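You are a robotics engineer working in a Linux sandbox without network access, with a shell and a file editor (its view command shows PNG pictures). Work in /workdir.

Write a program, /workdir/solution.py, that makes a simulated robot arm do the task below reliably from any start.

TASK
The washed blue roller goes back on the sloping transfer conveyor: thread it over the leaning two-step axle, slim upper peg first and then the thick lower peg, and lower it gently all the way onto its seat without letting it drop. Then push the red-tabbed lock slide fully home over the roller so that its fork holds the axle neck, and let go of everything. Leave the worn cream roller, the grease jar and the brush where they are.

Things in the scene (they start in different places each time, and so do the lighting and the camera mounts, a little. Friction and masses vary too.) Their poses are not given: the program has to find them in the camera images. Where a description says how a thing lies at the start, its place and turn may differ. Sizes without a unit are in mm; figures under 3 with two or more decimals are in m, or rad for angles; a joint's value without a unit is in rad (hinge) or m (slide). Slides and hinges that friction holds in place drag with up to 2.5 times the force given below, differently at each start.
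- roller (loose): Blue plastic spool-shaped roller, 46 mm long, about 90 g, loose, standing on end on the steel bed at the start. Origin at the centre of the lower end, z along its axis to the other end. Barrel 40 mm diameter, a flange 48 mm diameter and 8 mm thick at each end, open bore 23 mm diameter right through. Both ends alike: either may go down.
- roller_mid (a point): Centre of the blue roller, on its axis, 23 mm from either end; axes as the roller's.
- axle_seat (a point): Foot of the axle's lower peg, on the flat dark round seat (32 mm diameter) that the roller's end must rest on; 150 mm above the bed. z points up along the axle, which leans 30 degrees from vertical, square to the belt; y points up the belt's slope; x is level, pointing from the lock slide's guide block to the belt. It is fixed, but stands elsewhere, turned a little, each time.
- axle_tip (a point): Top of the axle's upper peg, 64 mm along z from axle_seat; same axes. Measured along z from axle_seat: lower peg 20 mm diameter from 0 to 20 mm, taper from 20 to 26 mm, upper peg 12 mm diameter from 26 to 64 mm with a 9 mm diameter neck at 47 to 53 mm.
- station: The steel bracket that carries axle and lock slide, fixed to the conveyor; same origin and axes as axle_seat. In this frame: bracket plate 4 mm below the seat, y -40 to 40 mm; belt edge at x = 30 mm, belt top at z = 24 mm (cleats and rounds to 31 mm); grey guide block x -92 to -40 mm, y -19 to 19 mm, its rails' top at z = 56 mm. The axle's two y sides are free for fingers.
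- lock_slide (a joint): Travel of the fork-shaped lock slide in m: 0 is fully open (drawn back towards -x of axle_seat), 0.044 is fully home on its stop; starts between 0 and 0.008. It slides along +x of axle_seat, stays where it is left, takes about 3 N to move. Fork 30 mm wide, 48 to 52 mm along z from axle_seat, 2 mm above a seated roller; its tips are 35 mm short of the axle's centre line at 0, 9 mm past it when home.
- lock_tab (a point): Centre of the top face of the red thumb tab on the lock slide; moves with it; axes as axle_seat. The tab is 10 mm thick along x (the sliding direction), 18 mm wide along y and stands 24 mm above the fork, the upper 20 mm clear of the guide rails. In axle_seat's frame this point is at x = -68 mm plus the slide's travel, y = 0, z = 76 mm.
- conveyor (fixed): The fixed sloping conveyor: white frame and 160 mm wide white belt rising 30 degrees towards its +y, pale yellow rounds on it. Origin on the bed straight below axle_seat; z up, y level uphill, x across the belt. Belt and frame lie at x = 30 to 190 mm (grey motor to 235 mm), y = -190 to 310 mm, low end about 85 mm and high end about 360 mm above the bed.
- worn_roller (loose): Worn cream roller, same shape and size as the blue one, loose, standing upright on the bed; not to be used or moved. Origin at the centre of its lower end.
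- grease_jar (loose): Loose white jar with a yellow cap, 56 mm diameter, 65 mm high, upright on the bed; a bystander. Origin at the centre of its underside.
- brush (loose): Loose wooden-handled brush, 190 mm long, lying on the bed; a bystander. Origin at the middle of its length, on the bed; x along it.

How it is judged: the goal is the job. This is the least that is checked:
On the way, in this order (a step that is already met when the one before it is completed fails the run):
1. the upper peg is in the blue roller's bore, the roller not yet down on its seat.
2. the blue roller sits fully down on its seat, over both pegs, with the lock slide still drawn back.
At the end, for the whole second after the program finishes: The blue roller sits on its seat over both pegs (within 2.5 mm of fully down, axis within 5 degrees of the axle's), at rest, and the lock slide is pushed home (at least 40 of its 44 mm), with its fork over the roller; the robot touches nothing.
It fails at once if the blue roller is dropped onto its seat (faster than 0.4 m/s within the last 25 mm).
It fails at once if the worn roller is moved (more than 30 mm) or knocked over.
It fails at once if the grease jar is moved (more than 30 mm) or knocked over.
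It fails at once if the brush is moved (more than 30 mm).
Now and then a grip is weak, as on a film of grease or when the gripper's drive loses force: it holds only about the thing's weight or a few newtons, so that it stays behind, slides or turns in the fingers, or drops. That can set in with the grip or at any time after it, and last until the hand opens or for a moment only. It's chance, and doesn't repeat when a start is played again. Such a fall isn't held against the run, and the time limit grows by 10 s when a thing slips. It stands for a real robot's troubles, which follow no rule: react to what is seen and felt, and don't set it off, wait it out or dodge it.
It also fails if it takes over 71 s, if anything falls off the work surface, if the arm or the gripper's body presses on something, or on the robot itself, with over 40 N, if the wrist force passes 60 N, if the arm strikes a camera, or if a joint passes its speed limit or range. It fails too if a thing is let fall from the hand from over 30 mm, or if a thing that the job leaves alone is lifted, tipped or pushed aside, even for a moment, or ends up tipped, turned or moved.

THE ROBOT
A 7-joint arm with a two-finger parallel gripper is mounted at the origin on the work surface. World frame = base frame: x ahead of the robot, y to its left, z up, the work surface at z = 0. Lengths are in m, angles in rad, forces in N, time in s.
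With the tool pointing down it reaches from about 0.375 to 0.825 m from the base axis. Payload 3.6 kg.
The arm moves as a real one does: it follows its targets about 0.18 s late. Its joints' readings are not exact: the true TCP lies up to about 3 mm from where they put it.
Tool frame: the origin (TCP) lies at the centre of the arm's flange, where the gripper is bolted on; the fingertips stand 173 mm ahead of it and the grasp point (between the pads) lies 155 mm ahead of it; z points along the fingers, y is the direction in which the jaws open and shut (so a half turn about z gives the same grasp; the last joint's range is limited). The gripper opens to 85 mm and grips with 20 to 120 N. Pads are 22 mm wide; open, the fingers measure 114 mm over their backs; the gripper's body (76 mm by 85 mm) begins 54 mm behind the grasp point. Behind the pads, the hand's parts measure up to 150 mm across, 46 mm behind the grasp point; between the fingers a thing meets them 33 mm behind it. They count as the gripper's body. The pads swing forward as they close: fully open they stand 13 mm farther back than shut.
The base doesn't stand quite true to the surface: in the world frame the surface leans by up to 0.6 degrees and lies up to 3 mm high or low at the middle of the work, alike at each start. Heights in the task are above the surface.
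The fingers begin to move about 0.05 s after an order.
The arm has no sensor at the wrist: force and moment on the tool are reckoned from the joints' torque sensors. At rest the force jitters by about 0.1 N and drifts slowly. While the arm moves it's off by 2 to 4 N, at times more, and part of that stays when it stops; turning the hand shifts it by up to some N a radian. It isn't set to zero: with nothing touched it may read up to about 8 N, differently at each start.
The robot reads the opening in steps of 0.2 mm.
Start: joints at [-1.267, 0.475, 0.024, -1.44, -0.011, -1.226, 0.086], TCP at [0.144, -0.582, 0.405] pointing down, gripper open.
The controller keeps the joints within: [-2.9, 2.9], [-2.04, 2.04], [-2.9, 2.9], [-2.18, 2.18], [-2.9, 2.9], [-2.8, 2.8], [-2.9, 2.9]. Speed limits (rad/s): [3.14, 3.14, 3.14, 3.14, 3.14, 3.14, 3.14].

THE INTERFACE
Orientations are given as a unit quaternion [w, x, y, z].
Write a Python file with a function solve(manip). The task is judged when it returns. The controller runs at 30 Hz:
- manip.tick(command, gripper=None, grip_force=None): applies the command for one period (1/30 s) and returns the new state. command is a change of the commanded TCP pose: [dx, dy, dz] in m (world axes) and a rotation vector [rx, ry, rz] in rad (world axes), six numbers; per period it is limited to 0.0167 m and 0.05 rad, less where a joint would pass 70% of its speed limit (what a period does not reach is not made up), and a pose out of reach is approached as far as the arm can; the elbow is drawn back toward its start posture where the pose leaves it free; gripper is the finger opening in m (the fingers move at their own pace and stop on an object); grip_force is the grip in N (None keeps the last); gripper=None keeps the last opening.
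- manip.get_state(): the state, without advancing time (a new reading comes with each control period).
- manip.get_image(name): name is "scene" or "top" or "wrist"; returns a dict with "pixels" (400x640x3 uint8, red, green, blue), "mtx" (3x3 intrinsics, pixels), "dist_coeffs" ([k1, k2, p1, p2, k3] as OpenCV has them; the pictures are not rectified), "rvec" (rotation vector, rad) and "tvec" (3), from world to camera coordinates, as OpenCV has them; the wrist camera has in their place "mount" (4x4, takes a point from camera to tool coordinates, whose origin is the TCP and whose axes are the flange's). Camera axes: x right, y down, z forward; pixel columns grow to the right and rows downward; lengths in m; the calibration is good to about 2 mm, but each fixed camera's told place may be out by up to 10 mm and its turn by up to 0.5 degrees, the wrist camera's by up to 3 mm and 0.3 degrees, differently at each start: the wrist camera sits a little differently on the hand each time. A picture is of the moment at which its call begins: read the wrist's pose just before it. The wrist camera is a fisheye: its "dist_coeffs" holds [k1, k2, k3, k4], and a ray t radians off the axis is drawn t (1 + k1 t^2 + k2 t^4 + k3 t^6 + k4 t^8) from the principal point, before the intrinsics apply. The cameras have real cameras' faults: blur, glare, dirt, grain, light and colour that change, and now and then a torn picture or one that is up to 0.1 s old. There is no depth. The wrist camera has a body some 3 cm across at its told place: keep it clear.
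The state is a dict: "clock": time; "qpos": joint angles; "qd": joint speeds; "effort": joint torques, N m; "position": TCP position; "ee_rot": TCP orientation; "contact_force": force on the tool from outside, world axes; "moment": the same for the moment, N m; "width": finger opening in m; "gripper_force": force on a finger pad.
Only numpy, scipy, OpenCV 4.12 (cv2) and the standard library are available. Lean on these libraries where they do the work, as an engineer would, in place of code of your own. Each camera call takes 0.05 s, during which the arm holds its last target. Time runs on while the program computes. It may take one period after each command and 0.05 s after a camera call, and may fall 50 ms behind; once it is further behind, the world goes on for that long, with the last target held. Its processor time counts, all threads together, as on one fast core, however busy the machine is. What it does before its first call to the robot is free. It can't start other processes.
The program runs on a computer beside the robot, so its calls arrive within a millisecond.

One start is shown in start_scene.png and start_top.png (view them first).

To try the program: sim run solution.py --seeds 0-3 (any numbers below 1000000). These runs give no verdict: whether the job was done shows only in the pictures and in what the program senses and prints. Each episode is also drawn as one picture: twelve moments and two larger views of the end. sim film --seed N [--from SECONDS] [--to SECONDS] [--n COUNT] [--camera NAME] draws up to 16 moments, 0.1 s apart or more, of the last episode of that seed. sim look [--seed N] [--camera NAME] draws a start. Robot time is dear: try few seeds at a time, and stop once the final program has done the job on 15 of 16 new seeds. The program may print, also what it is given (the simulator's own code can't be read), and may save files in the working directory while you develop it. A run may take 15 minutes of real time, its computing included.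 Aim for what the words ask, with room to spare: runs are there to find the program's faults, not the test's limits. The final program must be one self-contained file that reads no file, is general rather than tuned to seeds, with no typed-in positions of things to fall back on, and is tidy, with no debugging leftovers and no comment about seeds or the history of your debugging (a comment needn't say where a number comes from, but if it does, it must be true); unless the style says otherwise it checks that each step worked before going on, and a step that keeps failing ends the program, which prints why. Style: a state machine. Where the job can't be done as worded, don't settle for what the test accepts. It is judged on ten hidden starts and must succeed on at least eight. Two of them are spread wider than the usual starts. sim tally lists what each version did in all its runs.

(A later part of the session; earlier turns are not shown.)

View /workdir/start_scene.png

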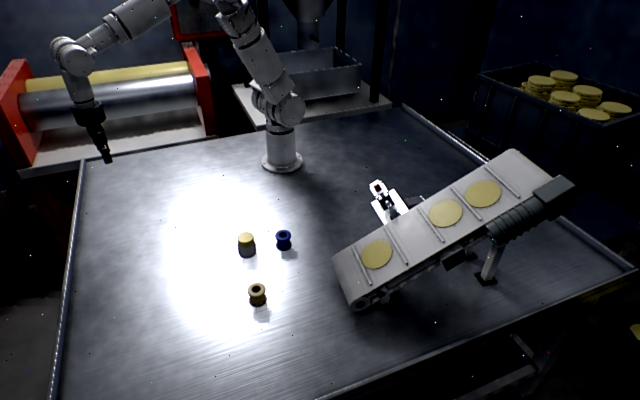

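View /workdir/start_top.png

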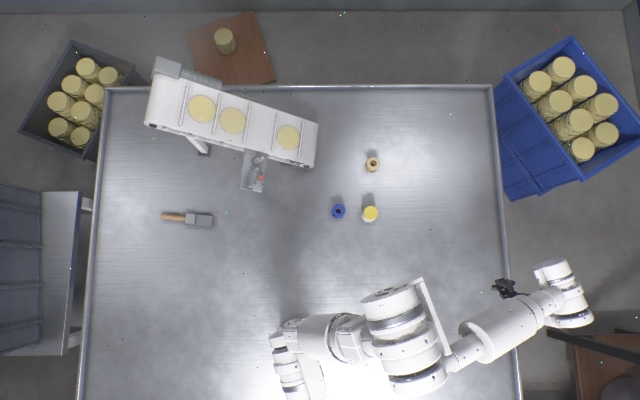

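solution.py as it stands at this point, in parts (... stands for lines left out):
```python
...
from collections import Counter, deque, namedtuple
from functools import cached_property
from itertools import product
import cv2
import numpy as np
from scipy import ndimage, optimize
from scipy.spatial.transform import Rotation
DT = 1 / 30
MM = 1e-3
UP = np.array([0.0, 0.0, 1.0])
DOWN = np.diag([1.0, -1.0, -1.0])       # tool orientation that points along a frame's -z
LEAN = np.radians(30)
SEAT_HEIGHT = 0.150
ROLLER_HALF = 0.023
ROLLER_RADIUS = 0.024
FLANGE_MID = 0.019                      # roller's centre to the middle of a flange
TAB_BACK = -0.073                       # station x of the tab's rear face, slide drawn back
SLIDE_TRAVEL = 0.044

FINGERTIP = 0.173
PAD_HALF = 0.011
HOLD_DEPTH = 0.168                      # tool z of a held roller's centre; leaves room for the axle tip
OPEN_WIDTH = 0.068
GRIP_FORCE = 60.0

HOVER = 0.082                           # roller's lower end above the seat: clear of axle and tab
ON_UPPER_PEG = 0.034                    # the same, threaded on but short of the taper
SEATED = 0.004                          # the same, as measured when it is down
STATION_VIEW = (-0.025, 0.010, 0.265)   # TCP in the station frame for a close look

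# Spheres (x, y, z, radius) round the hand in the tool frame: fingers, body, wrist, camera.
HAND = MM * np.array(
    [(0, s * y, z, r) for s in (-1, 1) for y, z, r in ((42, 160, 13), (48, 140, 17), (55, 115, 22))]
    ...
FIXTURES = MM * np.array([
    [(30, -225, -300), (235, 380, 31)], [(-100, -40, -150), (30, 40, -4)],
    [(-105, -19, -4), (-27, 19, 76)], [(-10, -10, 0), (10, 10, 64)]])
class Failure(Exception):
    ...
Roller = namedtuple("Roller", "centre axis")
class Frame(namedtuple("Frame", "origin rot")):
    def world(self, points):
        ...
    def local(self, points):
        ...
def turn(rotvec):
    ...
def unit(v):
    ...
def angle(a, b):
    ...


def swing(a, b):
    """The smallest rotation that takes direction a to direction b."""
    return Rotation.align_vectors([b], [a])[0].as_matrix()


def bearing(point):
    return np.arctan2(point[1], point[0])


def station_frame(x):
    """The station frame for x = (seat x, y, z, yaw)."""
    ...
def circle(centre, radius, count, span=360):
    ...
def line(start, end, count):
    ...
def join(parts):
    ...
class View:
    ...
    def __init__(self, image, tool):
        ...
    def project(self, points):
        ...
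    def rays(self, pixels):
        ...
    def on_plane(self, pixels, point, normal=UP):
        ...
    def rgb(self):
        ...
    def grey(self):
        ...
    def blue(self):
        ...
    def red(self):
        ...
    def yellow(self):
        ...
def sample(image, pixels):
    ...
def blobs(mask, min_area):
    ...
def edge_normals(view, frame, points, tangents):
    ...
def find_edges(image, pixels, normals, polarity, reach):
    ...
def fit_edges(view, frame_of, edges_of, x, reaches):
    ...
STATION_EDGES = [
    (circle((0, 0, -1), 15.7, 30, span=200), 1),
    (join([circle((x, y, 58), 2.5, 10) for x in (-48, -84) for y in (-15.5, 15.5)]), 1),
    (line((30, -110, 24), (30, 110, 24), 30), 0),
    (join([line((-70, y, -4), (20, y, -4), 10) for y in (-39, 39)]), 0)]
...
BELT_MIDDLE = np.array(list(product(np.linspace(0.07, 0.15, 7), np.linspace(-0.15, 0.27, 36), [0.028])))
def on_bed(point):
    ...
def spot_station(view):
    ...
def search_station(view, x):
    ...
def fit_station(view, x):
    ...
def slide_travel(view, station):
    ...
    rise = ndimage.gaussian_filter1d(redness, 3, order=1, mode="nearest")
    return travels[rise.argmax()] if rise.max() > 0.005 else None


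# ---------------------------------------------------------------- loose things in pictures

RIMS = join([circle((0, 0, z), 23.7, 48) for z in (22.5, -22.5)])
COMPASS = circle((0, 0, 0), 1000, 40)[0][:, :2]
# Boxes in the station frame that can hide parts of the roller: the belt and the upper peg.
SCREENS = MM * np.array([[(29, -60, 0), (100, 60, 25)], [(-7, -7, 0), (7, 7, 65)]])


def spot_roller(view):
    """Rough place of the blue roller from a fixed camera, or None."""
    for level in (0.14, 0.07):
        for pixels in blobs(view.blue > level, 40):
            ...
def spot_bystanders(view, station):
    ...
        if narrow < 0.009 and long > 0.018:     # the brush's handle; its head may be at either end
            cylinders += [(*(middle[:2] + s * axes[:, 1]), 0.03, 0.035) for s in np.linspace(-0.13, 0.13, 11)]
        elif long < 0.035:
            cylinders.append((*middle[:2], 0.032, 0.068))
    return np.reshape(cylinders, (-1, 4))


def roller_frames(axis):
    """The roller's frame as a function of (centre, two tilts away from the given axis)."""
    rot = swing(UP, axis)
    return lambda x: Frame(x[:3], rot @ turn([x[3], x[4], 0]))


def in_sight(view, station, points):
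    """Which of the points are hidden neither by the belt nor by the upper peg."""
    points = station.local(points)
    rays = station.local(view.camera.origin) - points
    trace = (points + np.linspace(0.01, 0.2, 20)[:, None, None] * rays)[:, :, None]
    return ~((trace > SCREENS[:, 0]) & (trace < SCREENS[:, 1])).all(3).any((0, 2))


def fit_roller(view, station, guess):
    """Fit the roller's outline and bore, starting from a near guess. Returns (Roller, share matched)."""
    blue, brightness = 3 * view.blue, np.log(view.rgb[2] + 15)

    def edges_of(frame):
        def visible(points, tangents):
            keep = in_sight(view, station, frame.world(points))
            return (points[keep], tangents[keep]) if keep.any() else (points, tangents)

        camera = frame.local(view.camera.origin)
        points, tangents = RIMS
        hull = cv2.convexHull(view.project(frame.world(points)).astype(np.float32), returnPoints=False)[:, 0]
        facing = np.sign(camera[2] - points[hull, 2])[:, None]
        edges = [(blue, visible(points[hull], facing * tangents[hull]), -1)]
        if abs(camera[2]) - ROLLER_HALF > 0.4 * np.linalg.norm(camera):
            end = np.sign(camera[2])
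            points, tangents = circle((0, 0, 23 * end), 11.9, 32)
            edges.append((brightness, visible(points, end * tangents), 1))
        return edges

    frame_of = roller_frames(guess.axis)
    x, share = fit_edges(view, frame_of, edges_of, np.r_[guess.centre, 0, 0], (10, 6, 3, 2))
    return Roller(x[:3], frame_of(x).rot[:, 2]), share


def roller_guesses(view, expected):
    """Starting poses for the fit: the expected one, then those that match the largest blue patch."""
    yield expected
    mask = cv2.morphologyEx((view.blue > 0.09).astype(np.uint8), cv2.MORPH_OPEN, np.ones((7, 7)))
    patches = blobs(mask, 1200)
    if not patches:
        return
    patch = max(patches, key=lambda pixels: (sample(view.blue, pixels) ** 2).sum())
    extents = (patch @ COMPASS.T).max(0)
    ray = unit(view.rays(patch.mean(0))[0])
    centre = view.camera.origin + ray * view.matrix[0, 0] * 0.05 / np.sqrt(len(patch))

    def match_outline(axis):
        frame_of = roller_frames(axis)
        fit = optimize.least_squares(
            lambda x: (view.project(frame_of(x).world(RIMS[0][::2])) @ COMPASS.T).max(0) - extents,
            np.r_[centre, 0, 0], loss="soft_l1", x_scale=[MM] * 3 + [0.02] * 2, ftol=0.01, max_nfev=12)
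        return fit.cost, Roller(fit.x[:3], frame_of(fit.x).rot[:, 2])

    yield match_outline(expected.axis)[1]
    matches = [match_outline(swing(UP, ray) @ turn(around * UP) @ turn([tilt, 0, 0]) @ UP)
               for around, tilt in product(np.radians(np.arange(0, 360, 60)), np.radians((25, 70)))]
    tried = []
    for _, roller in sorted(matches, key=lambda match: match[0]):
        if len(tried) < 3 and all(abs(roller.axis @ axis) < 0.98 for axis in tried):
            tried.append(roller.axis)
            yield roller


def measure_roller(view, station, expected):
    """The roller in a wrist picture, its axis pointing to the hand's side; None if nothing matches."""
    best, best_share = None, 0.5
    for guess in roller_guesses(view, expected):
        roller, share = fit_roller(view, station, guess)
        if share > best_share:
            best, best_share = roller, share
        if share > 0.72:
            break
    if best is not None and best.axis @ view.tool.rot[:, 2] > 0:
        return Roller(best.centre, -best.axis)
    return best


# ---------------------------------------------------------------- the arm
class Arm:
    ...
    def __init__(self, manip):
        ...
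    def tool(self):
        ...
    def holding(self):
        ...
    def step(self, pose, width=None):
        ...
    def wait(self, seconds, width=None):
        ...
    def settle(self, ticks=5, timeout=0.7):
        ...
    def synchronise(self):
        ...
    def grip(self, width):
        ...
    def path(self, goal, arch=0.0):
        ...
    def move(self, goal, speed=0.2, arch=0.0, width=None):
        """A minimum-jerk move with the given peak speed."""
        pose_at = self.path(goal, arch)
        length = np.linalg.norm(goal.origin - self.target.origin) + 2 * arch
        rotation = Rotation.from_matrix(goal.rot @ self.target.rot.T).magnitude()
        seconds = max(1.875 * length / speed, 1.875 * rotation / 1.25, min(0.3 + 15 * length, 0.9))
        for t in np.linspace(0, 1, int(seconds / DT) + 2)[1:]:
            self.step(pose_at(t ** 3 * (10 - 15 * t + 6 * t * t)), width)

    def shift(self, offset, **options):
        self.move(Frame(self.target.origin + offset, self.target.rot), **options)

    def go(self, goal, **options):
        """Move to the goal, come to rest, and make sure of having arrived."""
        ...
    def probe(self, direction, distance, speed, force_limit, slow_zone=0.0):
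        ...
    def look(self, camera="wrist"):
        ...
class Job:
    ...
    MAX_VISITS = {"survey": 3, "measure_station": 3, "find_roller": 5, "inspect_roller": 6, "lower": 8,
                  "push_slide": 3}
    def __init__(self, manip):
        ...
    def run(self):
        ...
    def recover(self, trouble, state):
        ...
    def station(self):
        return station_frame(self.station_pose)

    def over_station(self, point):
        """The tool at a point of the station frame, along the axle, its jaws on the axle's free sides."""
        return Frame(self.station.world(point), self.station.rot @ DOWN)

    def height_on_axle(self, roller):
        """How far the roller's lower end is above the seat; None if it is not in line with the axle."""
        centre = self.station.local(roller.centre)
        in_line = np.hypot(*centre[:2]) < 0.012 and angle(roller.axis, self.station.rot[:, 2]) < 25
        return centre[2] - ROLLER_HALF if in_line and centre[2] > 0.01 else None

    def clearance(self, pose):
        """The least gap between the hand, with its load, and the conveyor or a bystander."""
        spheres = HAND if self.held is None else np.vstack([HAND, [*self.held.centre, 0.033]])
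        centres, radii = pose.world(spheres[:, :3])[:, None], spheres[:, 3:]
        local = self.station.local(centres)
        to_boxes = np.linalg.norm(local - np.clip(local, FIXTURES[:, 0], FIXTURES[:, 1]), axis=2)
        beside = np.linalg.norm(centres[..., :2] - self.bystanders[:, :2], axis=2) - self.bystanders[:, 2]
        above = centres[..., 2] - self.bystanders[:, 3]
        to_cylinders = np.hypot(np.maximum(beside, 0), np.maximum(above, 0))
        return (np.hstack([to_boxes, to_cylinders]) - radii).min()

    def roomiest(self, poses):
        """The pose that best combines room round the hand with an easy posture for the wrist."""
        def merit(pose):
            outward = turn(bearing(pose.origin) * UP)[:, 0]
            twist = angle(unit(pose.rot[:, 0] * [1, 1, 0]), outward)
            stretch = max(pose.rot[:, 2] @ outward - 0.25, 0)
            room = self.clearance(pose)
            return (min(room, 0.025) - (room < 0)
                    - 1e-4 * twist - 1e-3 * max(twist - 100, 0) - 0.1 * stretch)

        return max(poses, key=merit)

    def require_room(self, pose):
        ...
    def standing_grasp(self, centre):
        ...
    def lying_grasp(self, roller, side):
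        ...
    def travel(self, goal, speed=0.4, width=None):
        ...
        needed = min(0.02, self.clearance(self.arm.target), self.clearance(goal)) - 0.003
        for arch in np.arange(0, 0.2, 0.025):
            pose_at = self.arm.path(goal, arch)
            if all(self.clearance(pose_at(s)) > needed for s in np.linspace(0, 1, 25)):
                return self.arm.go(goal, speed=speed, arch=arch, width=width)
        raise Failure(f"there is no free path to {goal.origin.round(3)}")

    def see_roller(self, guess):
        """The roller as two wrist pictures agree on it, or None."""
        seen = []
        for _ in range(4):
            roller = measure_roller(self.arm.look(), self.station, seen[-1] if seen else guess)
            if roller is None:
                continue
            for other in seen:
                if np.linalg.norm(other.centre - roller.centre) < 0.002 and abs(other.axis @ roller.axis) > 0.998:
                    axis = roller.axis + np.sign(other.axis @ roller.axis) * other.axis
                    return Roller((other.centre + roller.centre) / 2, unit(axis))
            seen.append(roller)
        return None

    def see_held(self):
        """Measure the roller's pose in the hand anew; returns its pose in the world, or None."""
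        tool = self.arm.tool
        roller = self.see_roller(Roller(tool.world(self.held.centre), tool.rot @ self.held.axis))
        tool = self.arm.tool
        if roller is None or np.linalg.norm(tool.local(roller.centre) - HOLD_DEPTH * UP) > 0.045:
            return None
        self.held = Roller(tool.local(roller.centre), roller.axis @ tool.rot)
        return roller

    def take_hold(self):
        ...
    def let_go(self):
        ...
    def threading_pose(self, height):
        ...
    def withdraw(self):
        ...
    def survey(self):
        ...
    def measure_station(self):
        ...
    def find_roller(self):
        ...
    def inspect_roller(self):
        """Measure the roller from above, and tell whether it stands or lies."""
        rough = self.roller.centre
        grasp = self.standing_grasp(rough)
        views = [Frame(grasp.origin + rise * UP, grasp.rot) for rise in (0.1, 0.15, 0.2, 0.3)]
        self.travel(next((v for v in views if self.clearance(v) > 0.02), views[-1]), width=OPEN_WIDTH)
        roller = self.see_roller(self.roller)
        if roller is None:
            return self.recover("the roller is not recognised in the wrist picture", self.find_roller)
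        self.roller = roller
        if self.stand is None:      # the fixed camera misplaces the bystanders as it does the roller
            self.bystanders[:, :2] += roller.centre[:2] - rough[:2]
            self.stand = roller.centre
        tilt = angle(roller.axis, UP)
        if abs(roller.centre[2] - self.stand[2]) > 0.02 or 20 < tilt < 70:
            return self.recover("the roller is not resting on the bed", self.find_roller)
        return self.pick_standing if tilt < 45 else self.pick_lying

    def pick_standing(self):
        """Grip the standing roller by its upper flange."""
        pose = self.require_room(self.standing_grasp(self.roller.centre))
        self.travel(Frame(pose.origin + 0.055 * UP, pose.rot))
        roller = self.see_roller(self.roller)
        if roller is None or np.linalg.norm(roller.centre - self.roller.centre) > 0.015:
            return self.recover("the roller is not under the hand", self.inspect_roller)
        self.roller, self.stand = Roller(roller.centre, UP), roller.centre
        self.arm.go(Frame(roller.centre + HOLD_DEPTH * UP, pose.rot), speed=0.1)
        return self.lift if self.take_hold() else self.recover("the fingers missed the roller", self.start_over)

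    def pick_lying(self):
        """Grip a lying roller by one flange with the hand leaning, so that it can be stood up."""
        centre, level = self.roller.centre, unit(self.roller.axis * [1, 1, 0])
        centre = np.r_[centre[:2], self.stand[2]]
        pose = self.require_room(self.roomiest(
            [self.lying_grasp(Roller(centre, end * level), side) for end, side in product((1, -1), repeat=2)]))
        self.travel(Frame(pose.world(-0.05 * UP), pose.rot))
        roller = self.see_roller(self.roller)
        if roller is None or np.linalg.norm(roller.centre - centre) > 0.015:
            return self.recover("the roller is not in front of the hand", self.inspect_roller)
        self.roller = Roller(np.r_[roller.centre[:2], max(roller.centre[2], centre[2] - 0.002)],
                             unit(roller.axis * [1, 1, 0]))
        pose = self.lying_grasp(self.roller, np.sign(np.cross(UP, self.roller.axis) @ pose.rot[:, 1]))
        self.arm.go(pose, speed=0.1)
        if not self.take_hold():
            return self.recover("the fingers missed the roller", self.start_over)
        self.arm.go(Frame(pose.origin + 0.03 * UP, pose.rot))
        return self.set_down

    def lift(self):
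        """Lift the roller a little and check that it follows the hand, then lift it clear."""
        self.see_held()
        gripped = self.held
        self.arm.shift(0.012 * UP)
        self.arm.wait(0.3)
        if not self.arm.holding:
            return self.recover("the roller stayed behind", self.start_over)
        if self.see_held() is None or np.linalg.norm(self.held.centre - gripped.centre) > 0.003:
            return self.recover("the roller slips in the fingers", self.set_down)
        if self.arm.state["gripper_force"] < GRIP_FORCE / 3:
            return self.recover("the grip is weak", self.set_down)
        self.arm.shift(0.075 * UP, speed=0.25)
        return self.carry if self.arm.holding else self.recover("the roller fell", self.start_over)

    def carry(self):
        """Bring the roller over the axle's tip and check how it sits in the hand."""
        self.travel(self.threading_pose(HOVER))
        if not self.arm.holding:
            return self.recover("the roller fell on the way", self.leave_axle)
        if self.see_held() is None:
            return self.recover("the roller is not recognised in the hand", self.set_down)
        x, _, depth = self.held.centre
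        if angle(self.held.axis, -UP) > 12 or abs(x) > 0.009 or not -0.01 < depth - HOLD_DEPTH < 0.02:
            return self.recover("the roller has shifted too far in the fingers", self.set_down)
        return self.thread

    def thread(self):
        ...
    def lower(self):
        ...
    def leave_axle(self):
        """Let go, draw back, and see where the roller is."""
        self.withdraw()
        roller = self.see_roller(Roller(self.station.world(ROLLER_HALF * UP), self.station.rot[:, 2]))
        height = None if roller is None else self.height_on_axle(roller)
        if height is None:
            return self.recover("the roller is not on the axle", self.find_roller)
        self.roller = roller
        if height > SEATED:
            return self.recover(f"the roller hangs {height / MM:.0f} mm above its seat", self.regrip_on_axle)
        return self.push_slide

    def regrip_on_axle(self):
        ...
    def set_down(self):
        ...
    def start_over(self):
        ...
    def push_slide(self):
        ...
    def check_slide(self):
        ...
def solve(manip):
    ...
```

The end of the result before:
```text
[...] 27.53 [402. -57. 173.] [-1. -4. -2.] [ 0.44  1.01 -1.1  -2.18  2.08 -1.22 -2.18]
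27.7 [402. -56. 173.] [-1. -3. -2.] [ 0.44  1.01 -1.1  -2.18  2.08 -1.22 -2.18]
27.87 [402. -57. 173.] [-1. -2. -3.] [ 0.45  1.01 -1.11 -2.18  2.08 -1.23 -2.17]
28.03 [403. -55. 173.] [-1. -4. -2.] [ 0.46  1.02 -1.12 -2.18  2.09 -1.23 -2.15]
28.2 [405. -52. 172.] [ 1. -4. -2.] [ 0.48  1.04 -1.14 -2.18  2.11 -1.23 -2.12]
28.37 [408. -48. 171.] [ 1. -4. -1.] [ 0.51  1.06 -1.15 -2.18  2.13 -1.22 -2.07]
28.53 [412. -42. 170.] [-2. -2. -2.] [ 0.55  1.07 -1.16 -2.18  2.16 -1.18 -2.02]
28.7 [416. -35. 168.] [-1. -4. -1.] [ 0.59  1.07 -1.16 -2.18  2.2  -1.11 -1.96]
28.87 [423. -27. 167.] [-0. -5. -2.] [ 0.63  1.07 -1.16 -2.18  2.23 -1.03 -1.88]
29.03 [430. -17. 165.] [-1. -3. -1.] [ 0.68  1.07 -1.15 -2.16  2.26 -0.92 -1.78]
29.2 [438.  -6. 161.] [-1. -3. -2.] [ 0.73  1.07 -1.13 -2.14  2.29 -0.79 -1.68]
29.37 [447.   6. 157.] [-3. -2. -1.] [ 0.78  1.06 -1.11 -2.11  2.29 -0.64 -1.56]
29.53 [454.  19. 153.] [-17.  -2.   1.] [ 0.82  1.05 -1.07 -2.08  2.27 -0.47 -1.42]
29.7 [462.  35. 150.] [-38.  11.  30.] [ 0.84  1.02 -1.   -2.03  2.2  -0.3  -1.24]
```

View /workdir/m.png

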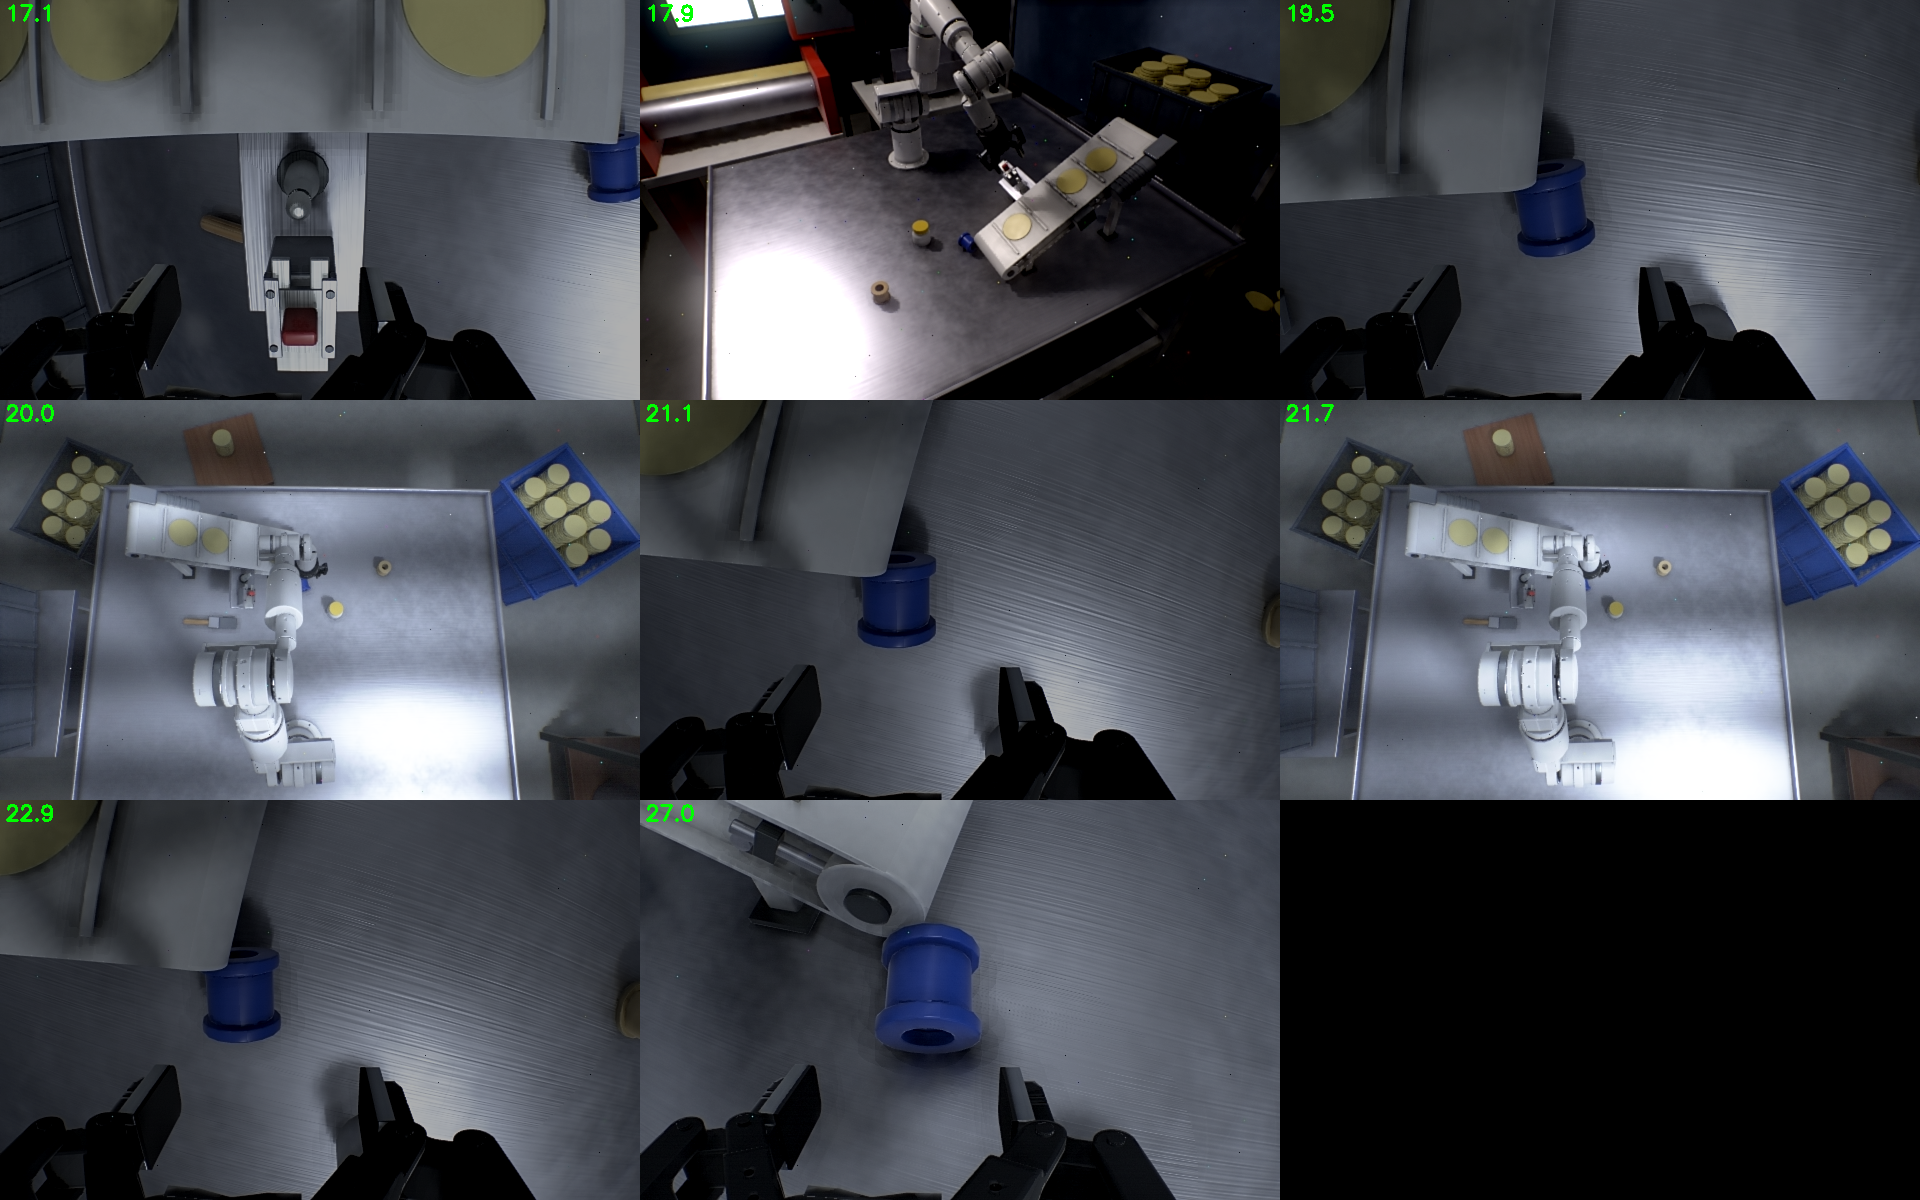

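```bash
cd /workdir; cat > t14.py <<'E'
from solution import *
import pickle
np.set_printoptions(precision=1,suppress=True,linewidth=200)
d=pickle.load(open('d/r_56140.pkl','rb')); S=station_frame(d['x'])
mk=lambda n,st,im:View(im,Frame(st['position'],Rotation.from_quat(st['ee_rot'],scalar_first=True).as_matrix()))
cs=[]
for r in d['ims']:
    if r[0]=='wrist' and r[1]['clock']>19:
        v=mk(*r); g=Roller(S.world([.004,-.2354,-.0157]),unit(np.array([1,.02,0])))
        m,s=fit_roller(v,S,g); print(round(r[1]['clock'],2),m.centre*1e3,m.axis*57,round(s,2))
        a=cv2.resize(cv2.convertScaleAbs(v.pixels[...,::-1],alpha=1.7),None,fx=3,fy=3)
        for q in v.project(Frame(m.centre,swing(UP,m.axis)).world(RIMS[0])): cv2.circle(a,tuple((q*3+1).astype(int)),2,(0,0,255),-1)
        u,w=(v.project(m.centre)[0]*3).astype(int); cs.append(a[w-240:w+240,u-240:u+240])
cs=cs[::max(1,len(cs)//8)][-8:]
cv2.imwrite('m.png',np.vstack([np.hstack(cs[:4]),np.hstack(cs[4:])]))
E
python3 t14.py
```

View /workdir/m.png

```text
19.47 [557.  -11.6  22.4] [54.8 15.6  1.2] 0.64
19.52 [556.9 -11.6  22.2] [54.8 15.6  0.9] 0.64
21.09 [557.  -11.8  22.2] [54.9 15.4  0.7] 0.64
21.25 [556.2 -11.8  20.9] [54.9 15.5  0.3] 0.64
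22.89 [555.9 -11.4  20.2] [55.  15.   0.7] 0.64
23.04 [556.1 -11.5  20.7] [54.9 15.2  0.4] 0.64
26.98 [554.6 -14.5  34.3] [56.2 -4.1  8.7] 0.4
27.03 [554.5 -14.4  34.3] [56.2 -3.3  9.2] 0.4
27.17 [554.9 -14.2  33.7] [56.2 -5.   8. ] 0.44
27.32 [555.  -14.4  33.8] [56.  -5.6  9. ] 0.34
```

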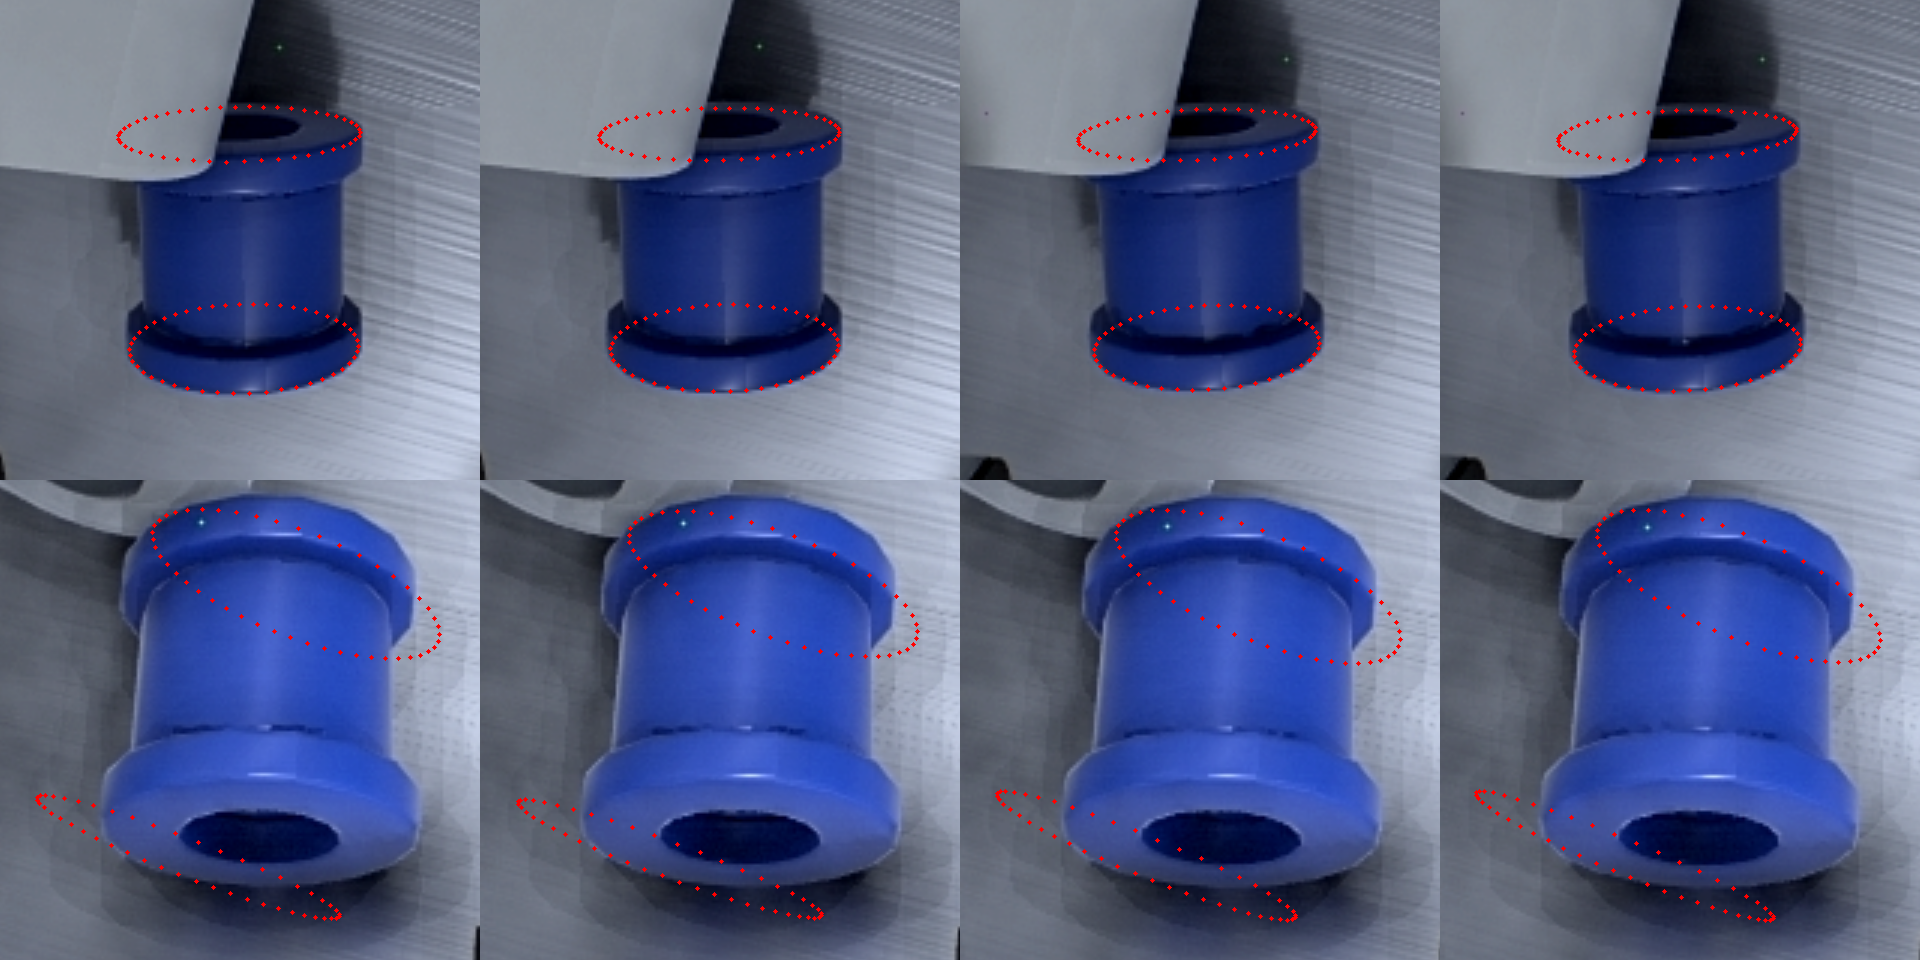

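```bash
cd /workdir; python3 - <<'E'
s=open('solution.py').read()
def rep(a,b):
    global s
    assert s.count(a)==1,(a,s.count(a)); s=s.replace(a,b)
def span(a,b,new):
    global s
    i=s.index(a); j=s.index(b,i); s=s[:i]+new+s[j:]
rep("[(29, -60, 0), (100, 60, 25)]","[(29, -220, -20), (190, 370, 25)]")
rep("np.linspace(0.01, 0.2, 20)","np.linspace(0.01, 0.35, 30)")
rep('''        if abs(camera[2]) - ROLLER_HALF > 0.4 * np.linalg.norm(camera):
            end = np.sign(camera[2])
            points, tangents = circle((0, 0, 23 * end), 11.9, 32)
            edges.append((brightness, visible(points, end * tangents), 1))
''','''        end, end_on = np.sign(camera[2]), abs(unit(camera)[2])
        if end_on > 0.45:       # the bore's mouth shows
            points, tangents = circle((0, 0, 23 * end), 11.9, 32)
            edges.append((brightness, visible(points, end * tangents), 1))
        if end_on < 0.6:        # the barrel's sides show
            for side in (1, -1):
                x, y, _ = 20 * side * unit(np.cross(UP, camera))
                ends = sorted([-12 * end, 4 * end], reverse=side < 0)
                edges.append((blue, visible(*line((x, y, ends[0]), (x, y, ends[1]), 12)), -1))
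''')
rep("np.arange(0, 360, 60)), np.radians((25, 70))","np.arange(0, 360, 45)), np.radians((25, 70))")
rep("len(tried) < 3","len(tried) < 6")
rep('''def measure_roller(view, station, expected):
    """The roller in a wrist picture, its axis pointing to the hand's side; None if nothing matches."""
''','''def measure_roller(view, station, expected, plausible):
    """The roller in a wrist picture, its axis pointing to the hand's side; None if no plausible pose matches."""
''')
rep('''        if share > best_share:
            best, best_share = roller, share
        if share > 0.72:
            break
    if best is not None and best.axis @ view.tool.rot[:, 2] > 0:
        return Roller(best.centre, -best.axis)
    return best
''','''        if roller.axis @ view.tool.rot[:, 2] > 0:
            roller = Roller(roller.centre, -roller.axis)
        if share > best_share and plausible(roller):
            best, best_share = roller, share
        if best_share > 0.68:
            break
    return best
''')
rep("def see_roller(self, guess):","def see_roller(self, guess, plausible):")
rep("seen[-1] if seen else guess)","seen[-1] if seen else guess, plausible)")
rep('''        roller = self.see_roller(Roller(tool.world(self.held.centre), tool.rot @ self.held.axis))
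        tool = self.arm.tool
        if roller is None or np.linalg.norm(tool.local(roller.centre) - HOLD_DEPTH * UP) > 0.045:
            return None
        self.held = Roller(tool.local(roller.centre), roller.axis @ tool.rot)
        return roller
''','''
        def between_pads(roller):
            return (np.linalg.norm(tool.local(roller.centre) - HOLD_DEPTH * UP) < 0.04
                    and abs(roller.axis @ tool.rot[:, 1]) < 0.35)

        roller = self.see_roller(Roller(tool.world(self.held.centre), tool.rot @ self.held.axis), between_pads)
        if roller is not None:
            tool = self.arm.tool
            self.held = Roller(tool.local(roller.centre), roller.axis @ tool.rot)
        return roller is not None
''')
rep("returns its pose in the world, or None.","returns whether it was seen.")
rep("if self.see_held() is None or np","if not self.see_held() or np")
rep("if self.see_held() is None:","if not self.see_held():")
span("    def height_on_axle","    def clearance",'''    def on_axle(self, roller):
        x, y, z = self.station.local(roller.centre)
        return np.hypot(x, y) < 0.012 and z > 0.01 and angle(roller.axis, self.station.rot[:, 2]) < 25

    def at_rest_on_bed(self, roller):
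        height = ROLLER_HALF if self.stand is None else self.stand[2]
        tilt = angle(UP, np.r_[roller.axis[:2], abs(roller.axis[2])])
        return abs(roller.centre[2] - height) < 0.018 and not 15 < tilt < 78

''')
rep('''        roller = self.see_roller(self.roller)
        if roller is None:
            return self.recover("the roller is not recognised in the wrist picture", self.find_roller)
''','''        roller = self.see_roller(self.roller, self.at_rest_on_bed)
        if roller is None:
            return self.recover("the roller is not seen resting on the bed", self.find_roller)
''')
span("        tilt = angle(roller.axis, UP)\n","    def pick_standing",'''        return self.pick_standing if angle(roller.axis, UP) < 45 else self.pick_lying

''')
s=s.replace("self.see_roller(self.roller)","self.see_roller(self.roller, self.at_rest_on_bed)")
rep('''        if roller is None or np.linalg.norm(roller.centre - self.roller.centre) > 0.015:
''','''        if not agree(roller, self.roller, 0.015, 15):
''')
rep('''        if roller is None or np.linalg.norm(roller.centre - centre) > 0.015:
''','''        if not agree(roller, self.roller, 0.02, 15):
''')
rep("if np.linalg.norm(other.centre - roller.centre) < 0.002 and abs(other.axis @ roller.axis) > 0.998:","if agree(roller, other, 0.002, 3.5):")
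rep('''def bearing(point):''','''def agree(roller, other, distance, degrees):
    """Whether the roller was seen, and within that distance and angle of the other; its ends are alike."""
    return (roller is not None and np.linalg.norm(roller.centre - other.centre) < distance
            and abs(roller.axis @ other.axis) > np.cos(np.radians(degrees)))


def bearing(point):''')
rep('''        self.arm.go(pose, speed=0.1)
        if not self.take_hold():
''','''        self.arm.move(Frame(pose.world(-0.04 * UP), pose.rot))
        self.arm.wait(0.2)
        if self.arm.probe(pose.rot[:, 2], 0.04, 0.04, 9.0):
            self.arm.shift(-0.03 * pose.rot[:, 2])
            return self.recover("the hand met something on its way to the roller", self.start_over)
        self.arm.wait(0.3)
        if not self.take_hold():
''')
rep("self.arm.go(Frame(pose.origin + 0.03 * UP, pose.rot))","self.arm.go(Frame(pose.world(-0.04 * UP), pose.rot))")
rep('''        roller = self.see_roller(Roller(self.station.world(ROLLER_HALF * UP), self.station.rot[:, 2]))
        height = None if roller is None else self.height_on_axle(roller)
        if height is None:
            return self.recover("the roller is not on the axle", self.find_roller)
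        self.roller = roller
''','''        roller = self.see_roller(Roller(self.station.world(ROLLER_HALF * UP), self.station.rot[:, 2]), self.on_axle)
        if roller is None:
            return self.recover("the roller is not on the axle", self.find_roller)
        self.roller = roller
        height = self.station.local(roller.centre)[2] - ROLLER_HALF
''')
rep('''        """A minimum-jerk move with the given peak speed."""
        pose_at = self.path(goal, arch)
''','''        """A minimum-jerk move with the given peak speed; it backs off if the hand runs into something."""
        pose_at = self.path(goal, arch)
        trail = deque([self.tool], maxlen=8)
''')
rep('''6 * t * t)), width)
''','''6 * t * t)), width)
            trail.append(self.tool)
            if np.linalg.norm(self.forces[-1]) > COLLISION_FORCE:
                for _ in range(15):
                    self.step(self.path(trail[0])(0.25))
                raise Failure("the hand ran into something")
''')
rep("GRIP_FORCE = 60.0\n","GRIP_FORCE = 60.0\nCOLLISION_FORCE = 35.0\n")
rep('''            return (min(room, 0.025) - (room < 0)
                    - 1e-4 * twist - 1e-3 * max(twist - 100, 0) - 0.1 * stretch)
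''','''            cramp = max(0.42 - np.hypot(*pose.origin[:2]), 0)
            return (min(room, 0.025) - (room < 0) - 1e-4 * twist - 1e-3 * max(twist - 100, 0)
                    - 0.1 * stretch - 0.5 * cramp)
''')
rep("an easy posture for the wrist","an easy posture for the arm")
open('solution.py','w').write(s)
E
sed -i 's/def see(g):/def see(g,pl):/; s/r=sr(g);/r=sr(g,pl);/' harness.py
cat > t15.py <<'E'
from solution import *
import solution,pickle,time
np.set_printoptions(precision=1,suppress=True,linewidth=200)
mk=lambda n,st,im:View(im,Frame(st['position'],Rotation.from_quat(st['ee_rot'],scalar_first=True).as_matrix()))
fe=solution.fit_edges; sh=[]
def f(*a):
    r=fe(*a); sh.append(round(float(r[1]),2)); return r
solution.fit_edges=f
for k,t0,t1 in [(56140,19,30),(52404,19,27)]:
  d=pickle.load(open(f'd/r_{k}.pkl','rb')); S=station_frame(d['x']);last=0
  for r in d['ims']:
    if r[0]=='wrist' and t1>r[1]['clock']>max(t0,last+.1):
        last=r[1]['clock']; v=mk(*r); sh.clear(); t=time.time()
        m=measure_roller(v,S,Roller(v.tool.world([0,0,.25]),UP),lambda r:True); print(round(last,2),m and (m.centre*1e3,m.axis*57),sh,round(time.time()-t,2))
E
python3 t15.py
```

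```text
19.47 (array([554.1, -13.2,  17.3]), array([-13. ,  55.1,   7.1])) [0.4, 0.56, 0.54, 0.3, 0.63] 0.77
21.09 (array([556.6, -11.9,  21.1]), array([-33. , -15.9,  43.6])) [0.3, 0.83] 0.23
21.25 (array([557.2, -11.7,  22.2]), array([54.9, 15. ,  3.1])) [0.27, 0.59, 0.38, 0.38, 0.98] 0.43
22.89 (array([557.2, -11.3,  22. ]), array([54.9, 14.8,  4. ])) [0.38, 0.43, 0.67, 0.98] 0.36
23.04 (array([555.6, -11.3,  19.4]), array([-34.8, -16.8,  41.9])) [0.32, 0.64, 0.8] 0.35
26.98 None [0.29, 0.43, 0.47, 0.36, 0.4, 0.24, 0.34] 0.56
27.17 None [0.27, 0.45, 0.45, 0.44, 0.28, 0.31, 0.23] 0.53
27.32 None [0.34, 0.45, 0.48, 0.41, 0.36, 0.26, 0.25] 0.56
19.52 (array([ 618.3, -226.7,   19. ]), array([54.7, 15.8,  2.5])) [0.28, 0.23, 0.99] 0.35
22.38 None [0.36, 0.28, 0.28, 0.17, 0.49, 0.28, 0.21] 0.77
25.98 (array([ 620.9, -229. ,   56.2]), array([54.6, 16.3,  2.3])) [0.03, 0.38, 0.84] 0.39
```

```bash
cd /workdir; python3 - <<'E'
s=open('solution.py').read()
def rep(a,b):
    global s
    assert s.count(a)==1,(a,s.count(a)); s=s.replace(a,b)
def span(a,b,new):
    global s
    i=s.index(a); j=s.index(b,i); s=s[:i]+new+s[j:]
rep('''COMPASS = circle((0, 0, 0), 1000, 40)[0][:, :2]
''','''# The roller as three cylinders (two flanges and the barrel), each given by points on its end circles.
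SPOOL = np.array([[circle((0, 0, z), radius, 16)[0] for z in ends]
                  for radius, ends in ((24, (15, 23)), (24, (-15, -23)), (20, (-15, 15)))]).reshape(-1, 3)
# Turns that spread the z axis evenly over a half sphere, about 12 degrees apart.
TILTS = [turn(2.4 * i * UP) @ turn([np.arccos((i + 0.5) / 150), 0, 0]) for i in range(150)]
''')
span("def roller_frames","def in_sight","")
rep('''    frame_of = roller_frames(guess.axis)
''','''    def frame_of(x):
        return Frame(x[:3], rot @ turn([x[3], x[4], 0]))

''')
rep('''    blue, brightness = 3 * view.blue, np.log(view.rgb[2] + 15)
''','''    blue, brightness = 3 * view.blue, np.log(view.rgb[2] + 15)
    rot = swing(UP, guess.axis)
''')
span("def roller_guesses","def measure_roller",'''def roller_guesses(view, expected):
    """Starting poses for the fit: the expected one, then those whose silhouettes best cover the blue patch."""
    yield expected
    mask = cv2.morphologyEx((view.blue > 0.09).astype(np.uint8), cv2.MORPH_OPEN, np.ones((7, 7)))
    patches = blobs(ndimage.binary_fill_holes(mask), 1200)
    if not patches:
        return
    patch = max(patches, key=lambda pixels: (sample(view.blue, pixels).clip(0) ** 2).sum())
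    middle, corner = patch.mean(0), patch.min(0) - 30
    seen = np.zeros((np.ptp(patch, axis=0)[::-1] + 60).astype(int), np.uint8)
    seen[tuple((patch - corner).astype(int).T[::-1])] = 1

    def place(pixel, distance):
        return view.camera.origin + distance * unit(view.rays(pixel)[0])

    def silhouette(centre, rot):
        canvas = np.zeros_like(seen)
        for part in (view.project(Frame(centre, rot).world(SPOOL)) - corner).reshape(3, -1, 2):
            cv2.fillConvexPoly(canvas, cv2.convexHull(np.rint(part).astype(np.int32)), 1)
        return canvas

    distance = view.matrix[0, 0] * 0.05 / np.sqrt(len(patch))
    first = place(middle, distance)

    def match(rot):
        moments = cv2.moments(silhouette(first, rot), True)
        drawn = corner + np.array([moments["m10"], moments["m01"]]) / moments["m00"]
        centre = place(2 * middle - drawn, distance * np.sqrt(moments["m00"] / len(patch)))
        return np.count_nonzero(silhouette(centre, rot) != seen), Roller(centre, rot[:, 2])

    yield match(swing(UP, expected.axis))[1]
    tried = []
    for _, roller in sorted(map(match, TILTS), key=lambda result: result[0]):
        if len(tried) < 4 and all(abs(roller.axis @ axis) < 0.95 for axis in tried):
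            tried.append(roller.axis)
            yield roller


''')
open('solution.py','w').write(s)
E
python3 t15.py; cat > t16.py <<'E'
exec(open('t15.py').read().split('for k,t0')[0])
import glob
for fn in sorted(glob.glob('d/r_*')):
  d=pickle.load(open(fn,'rb')); S=station_frame(d['x']);last=0;print(fn)
  for r in d['ims'][6:-3]:
    if r[0]=='wrist' and r[1]['clock']>last+1.5 and r[1]['clock']<29:
        last=r[1]['clock']; v=mk(*r); sh.clear(); t=time.time()
        m=measure_roller(v,S,Roller(v.tool.world([0.05,0,.25]),v.tool.rot[:,1]),lambda r:True); print('  ',round(last,2),m and (v.tool.local(m.centre)*1e3,round(angle(m.axis,-v.tool.rot[:,2]))),sh,round(time.time()-t,2))
E
python3 t16.py | sed 's/array//; s/np.float64//'
```

```text
19.47 (array([555.5, -11.9,  20.3]), array([-35.9, -18.3,  40.3])) [0.4, 0.42, 0.64, 0.69] 0.39
21.09 (array([556.7, -11.8,  21.4]), array([55. , 15. ,  1.9])) [0.3, 0.68, 0.67, 0.59, 1.0] 0.49
21.25 (array([556.6, -11.8,  21.2]), array([55. , 14.8,  2.3])) [0.27, 0.66, 0.66, 0.61, 0.98] 0.44
22.89 (array([555.7, -11.6,  20.7]), array([-36.9, -19.1,  39. ])) [0.38, 0.25, 0.66, 0.68] 0.27
23.04 (array([557. , -11.3,  21.7]), array([54.9, 14.9,  3.3])) [0.32, 0.25, 0.66, 0.95] 0.25
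26.98 (array([563.7, -14.5,  24.5]), array([-55. , -15. ,   0.6])) [0.29, 0.29, 0.89] 0.21
27.17 (array([563.5, -14.7,  24.9]), array([-55. , -14.8,   0.1])) [0.27, 0.29, 0.92] 0.2
27.32 (array([563.5, -14.6,  24.9]), array([-55. , -15. ,   0.1])) [0.34, 0.33, 0.93] 0.22
19.52 (array([ 618.3, -226.6,   18.9]), array([54.7, 15.8,  2.6])) [0.28, 0.29, 0.99] 0.19
22.38 None [0.36, 0.4, 0.39, 0.38, 0.26, 0.25] 0.36
25.98 (array([ 620.1, -229.1,   56. ]), array([54.5, 16.7,  2. ])) [0.03, 0.43, 0.8] 0.23
d/r_16432.pkl
   8.59 (([-12.8,   7.2, 277.8]), 1) [0.0, 0.43, 0.95] 0.19
   11.34 (([ -0.4,  -1.3, 215.5]), 1) [0.11, 0.55, 1.0] 0.22
   14.28 (([  0.2,   1.5, 168. ]), 0) [0.21, 0.26, 0.89] 0.24
   18.98 (([  0.2,   1.6, 168.1]), 0) [0.04, 0.53, 0.83] 0.24
   22.24 (([  0.3,   1.6, 167.9]), 0) [0.0, 0.26, 0.78] 0.2
   25.57 (([ -0.6,   1.4, 167.8]), 2) [0.0, 0.39, 0.76] 0.22
   28.66 (([ 12.8,  11.5, 253.8]), 1) [0.13, 0.23, 0.31, 0.84] 0.27
d/r_1708.pkl
   8.45 (([  4.4,   9.8, 277.7]), 1) [0.22, 0.31, 1.0] 0.23
   10.27 (([  0.1,   0.6, 216.6]), 1) [0.2, 0.57, 1.0] 0.23
   12.37 (([  0.2,  -2.1, 167.7]), 1) [0.01, 0.24, 0.9] 0.23
   16.73 (([ -0. ,  -2. , 168.4]), 0) [0.06, 0.41, 0.9] 0.24
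   19.5 (([  0.6,  -1.7, 167.8]), 0) [0.0, 0.28, 0.8] 0.19
   22.87 (([ -0.3,  -2.1, 168.7]), 1) [0.0, 0.27, 0.72] 0.24
   25.68 (([ 13.7,  11. , 253.5]), 1) [0.07, 0.25, 0.55, 0.81] 0.31
d/r_17216.pkl
   7.24 (([  0.2,  -3.5, 281.3]), 1) [0.09, 0.21, 0.93] 0.23
   8.78 (([  0.3,   0.8, 216. ]), 1) [0.01, 0.49, 0.89] 0.26
   10.62 (([ -0. ,   0.4, 168. ]), 1) [0.13, 0.25, 0.74] 0.21
   14.72 (([  0.4,   0.5, 168. ]), 1) [0.14, 0.19, 0.71] 0.24
   17.46 (([  0.6,   0.8, 167.6]), 0) [0.0, 0.23, 0.7] 0.19
   20.86 (([ -0.1,   0.5, 168.6]), 0) [0.0, 0.51, 0.64, 0.32, 0.4, 0.34] 0.31
   23.81 (([ 14.2,  10.5, 253.3]), 1) [0.15, 0.28, 0.37, 0.75] 0.29
d/r_18434.pkl
   9.48 (([ -1.7,  -2.2, 275.1]), 1) [0.12, 0.26, 0.99] 0.22
   11.57 (([  1. ,   0.7, 215.9]), 1) [0.06, 0.58, 1.0] 0.23
   13.47 (([ -0.6,  -2.8, 169.4]), 1) [0.2, 0.28, 0.93] 0.23
   18.57 (([ -0.8,  -2.7, 169.9]), 1) [0.27, 0.46, 0.94] 0.27
   21.4 (([ -0.8,  -2.7, 169.8]), 1) [0.0, 0.41, 0.83] 0.22
   24.77 (([ -0.9,  -2.8, 169.7]), 1) [0.0, 0.34, 0.93] 0.21
   27.57 (([ 14.6,  11.6, 252.5]), 1) [0.25, 0.22, 0.99] 0.24
d/r_25951.pkl
   8.31 (([ -9.1,  -9.5, 276.9]), 1) [0.0, 0.42, 0.96] 0.17
   10.89 (([  0. ,  -0.6, 218.2]), 1) [0.21, 0.55, 0.94] 0.23
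   13.53 (([  0.4,  -0.2, 167.3]), 1) [0.15, 0.31, 0.91] 0.25
   17.99 (([  0.8,  -0.1, 167.1]), 1) [0.09, 0.33, 0.78] 0.26
   21.32 (([  0.3,  -0.4, 167.5]), 1) [0.0, 0.32, 0.8] 0.2
   24.62 (([ -1. ,  -0.2, 167.7]), 4) [0.0, 0.44, 0.8] 0.18
   28.0 (([ 11.8,  10.6, 256.3]), 1) [0.25, 0.19, 0.89] 0.23
d/r_35287.pkl
   8.27 (([ -1.4,   2.9, 276.3]), 1) [0.24, 0.45, 0.96] 0.23
   11.08 (([  1.4,  -0.3, 216. ]), 1) [0.14, 0.48, 1.0] 0.22
   13.92 (([  0.6,  -0.2, 167.7]), 1) [0.13, 0.57, 0.93] 0.25
   18.62 (([  0.1,  -0.2, 168.4]), 1) [0.03, 0.46, 0.89] 0.23
   21.85 (([ -0.1,  -0.2, 168.6]), 1) [0.0, 0.42, 0.88] 0.2
   25.15 (([ -0.5,  -0.2, 168.4]), 2) [0.0, 0.41, 0.8] 0.21
   27.98 (([ 13.8,  12. , 253.1]), 0) [0.16, 0.49, 0.99] 0.24
d/r_43239.pkl
   8.84 (([ -0.6,   6.3, 275.5]), 1) [0.16, 0.42, 1.0] 0.24
   11.32 (([ -0.1,  -0.2, 217.5]), 1) [0.16, 0.5, 1.0] 0.23
   13.36 (([  0.3,   0.7, 167.7]), 1) [0.14, 0.26, 0.94] 0.25
   18.23 (([  0.1,   0.8, 168.2]), 1) [0.18, 0.24, 0.91] 0.26
   21.09 (([  0.3,   0.8, 167.9]), 1) [0.0, 0.38, 0.82] 0.2
   24.46 (([ -0.1,   0.6, 168.2]), 1) [0.0, 0.29, 0.93] 0.23
   27.49 (([ 14.5,  11.3, 252.5]), 0) [0.17, 0.22, 0.99] 0.24
d/r_45708.pkl
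   9.32 (([ -1.1, -10.4, 278.5]), 0) [0.12, 0.38, 1.0] 0.29
   12.68 (([ -4.8,  -4.2, 216.1]), 0) [0.0, 0.46, 0.96] 0.24
   15.62 (([  2.5,   1.2, 167.5]), 1) [0.0, 0.59, 0.88] 0.24
   20.88 (([  2.6,   1. , 167. ]), 1) [0.02, 0.44, 0.95] 0.31
   24.18 (([  2.3,   0.9, 167.3]), 1) [0.0, 0.32, 0.85] 0.26
   27.52 (([  1.6,   0.7, 166.7]), 2) [0.0, 0.53, 0.3, 0.88] 0.3
d/r_47300.pkl
   8.31 (([ -8.6,  -3.9, 269. ]), 2) [0.16, 0.3, 0.98] 0.23
   9.84 (([  0.8,  -0.1, 221.6]), 2) [0.16, 0.62, 0.94] 0.22
   11.66 (([  0.6,   0.1, 167.6]), 1) [0.18, 0.34, 0.9] 0.37
   16.36 (([  1. ,   0.3, 167.5]), 1) [0.37, 0.35, 0.79] 0.48
   22.19 (([ 13.5,  10.3, 254.8]), 1) [0.24, 0.31, 0.89] 0.28
d/r_52404.pkl
   7.45 (([-10.6,   7. , 268.4]), 1) [0.0, 0.54, 0.98] 0.18
   10.6 (([ -0. ,  -0.2, 167.5]), 1) [0.0, 0.3, 0.83] 0.19
   16.77 (([  12.9, -222.4,  309.7]), 84) [0.11, 0.46, 0.47, 0.26, 0.53, 0.57] 0.42
   19.52 (([ -5.8,  13. , 263.3]), 89) [0.13, 0.74] 0.13
   22.38 None [0.23, 0.27, 0.39, 0.38, 0.26, 0.25] 0.35
   25.98 (([-13.2,   0.2, 173.4]), 43) [0.18, 0.45, 0.8] 0.24
d/r_52969.pkl
   8.76 (([ -3.9,  -5.1, 280.2]), 1) [0.16, 0.23, 0.96] 0.26
   10.28 (([  0.4,   1.1, 216.4]), 1) [0.08, 0.5, 0.94] 0.23
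   12.14 (([  0.4,  -2. , 167.3]), 1) [0.0, 0.44, 0.94] 0.19
   16.54 (([  0. ,  -2.1, 168. ]), 1) [0.26, 0.34, 0.85] 0.25
   19.31 (([ -0.1,  -2.2, 168. ]), 1) [0.0, 0.25, 0.77] 0.2
   22.74 (([  0.8,  -1.8, 167.5]), 1) [0.0, 0.35, 0.7] 0.21
   25.87 (([ 15.1,  10.9, 251.3]), 1) [0.4, 0.46, 0.41, 0.76] 0.38
d/r_56140.pkl
   7.56 (([  5.4, -11.2, 269.5]), 0) [0.35, 0.53, 0.98] 0.22
   10.74 (([  0.6,   0.2, 167. ]), 0) [0.16, 0.38, 0.94] 0.39
   17.14 (([ 18.5, 256.6, 300.6]), 82) [0.19, 0.3, 0.84] 0.38
   19.47 (([ -4.2, -10. , 270.9]), 79) [0.1, 0.72] 0.23
   21.09 (([  3. , -18.3, 269.2]), 88) [0.06, 0.44, 0.67, 0.59, 1.0] 0.57
   22.89 (([  4.7, -28.1, 270.8]), 47) [0.17, 0.46, 0.66, 0.68] 0.45
   26.98 (([ 20.6,   5.8, 222.1]), 46) [0.07, 0.2, 0.89] 0.43
```

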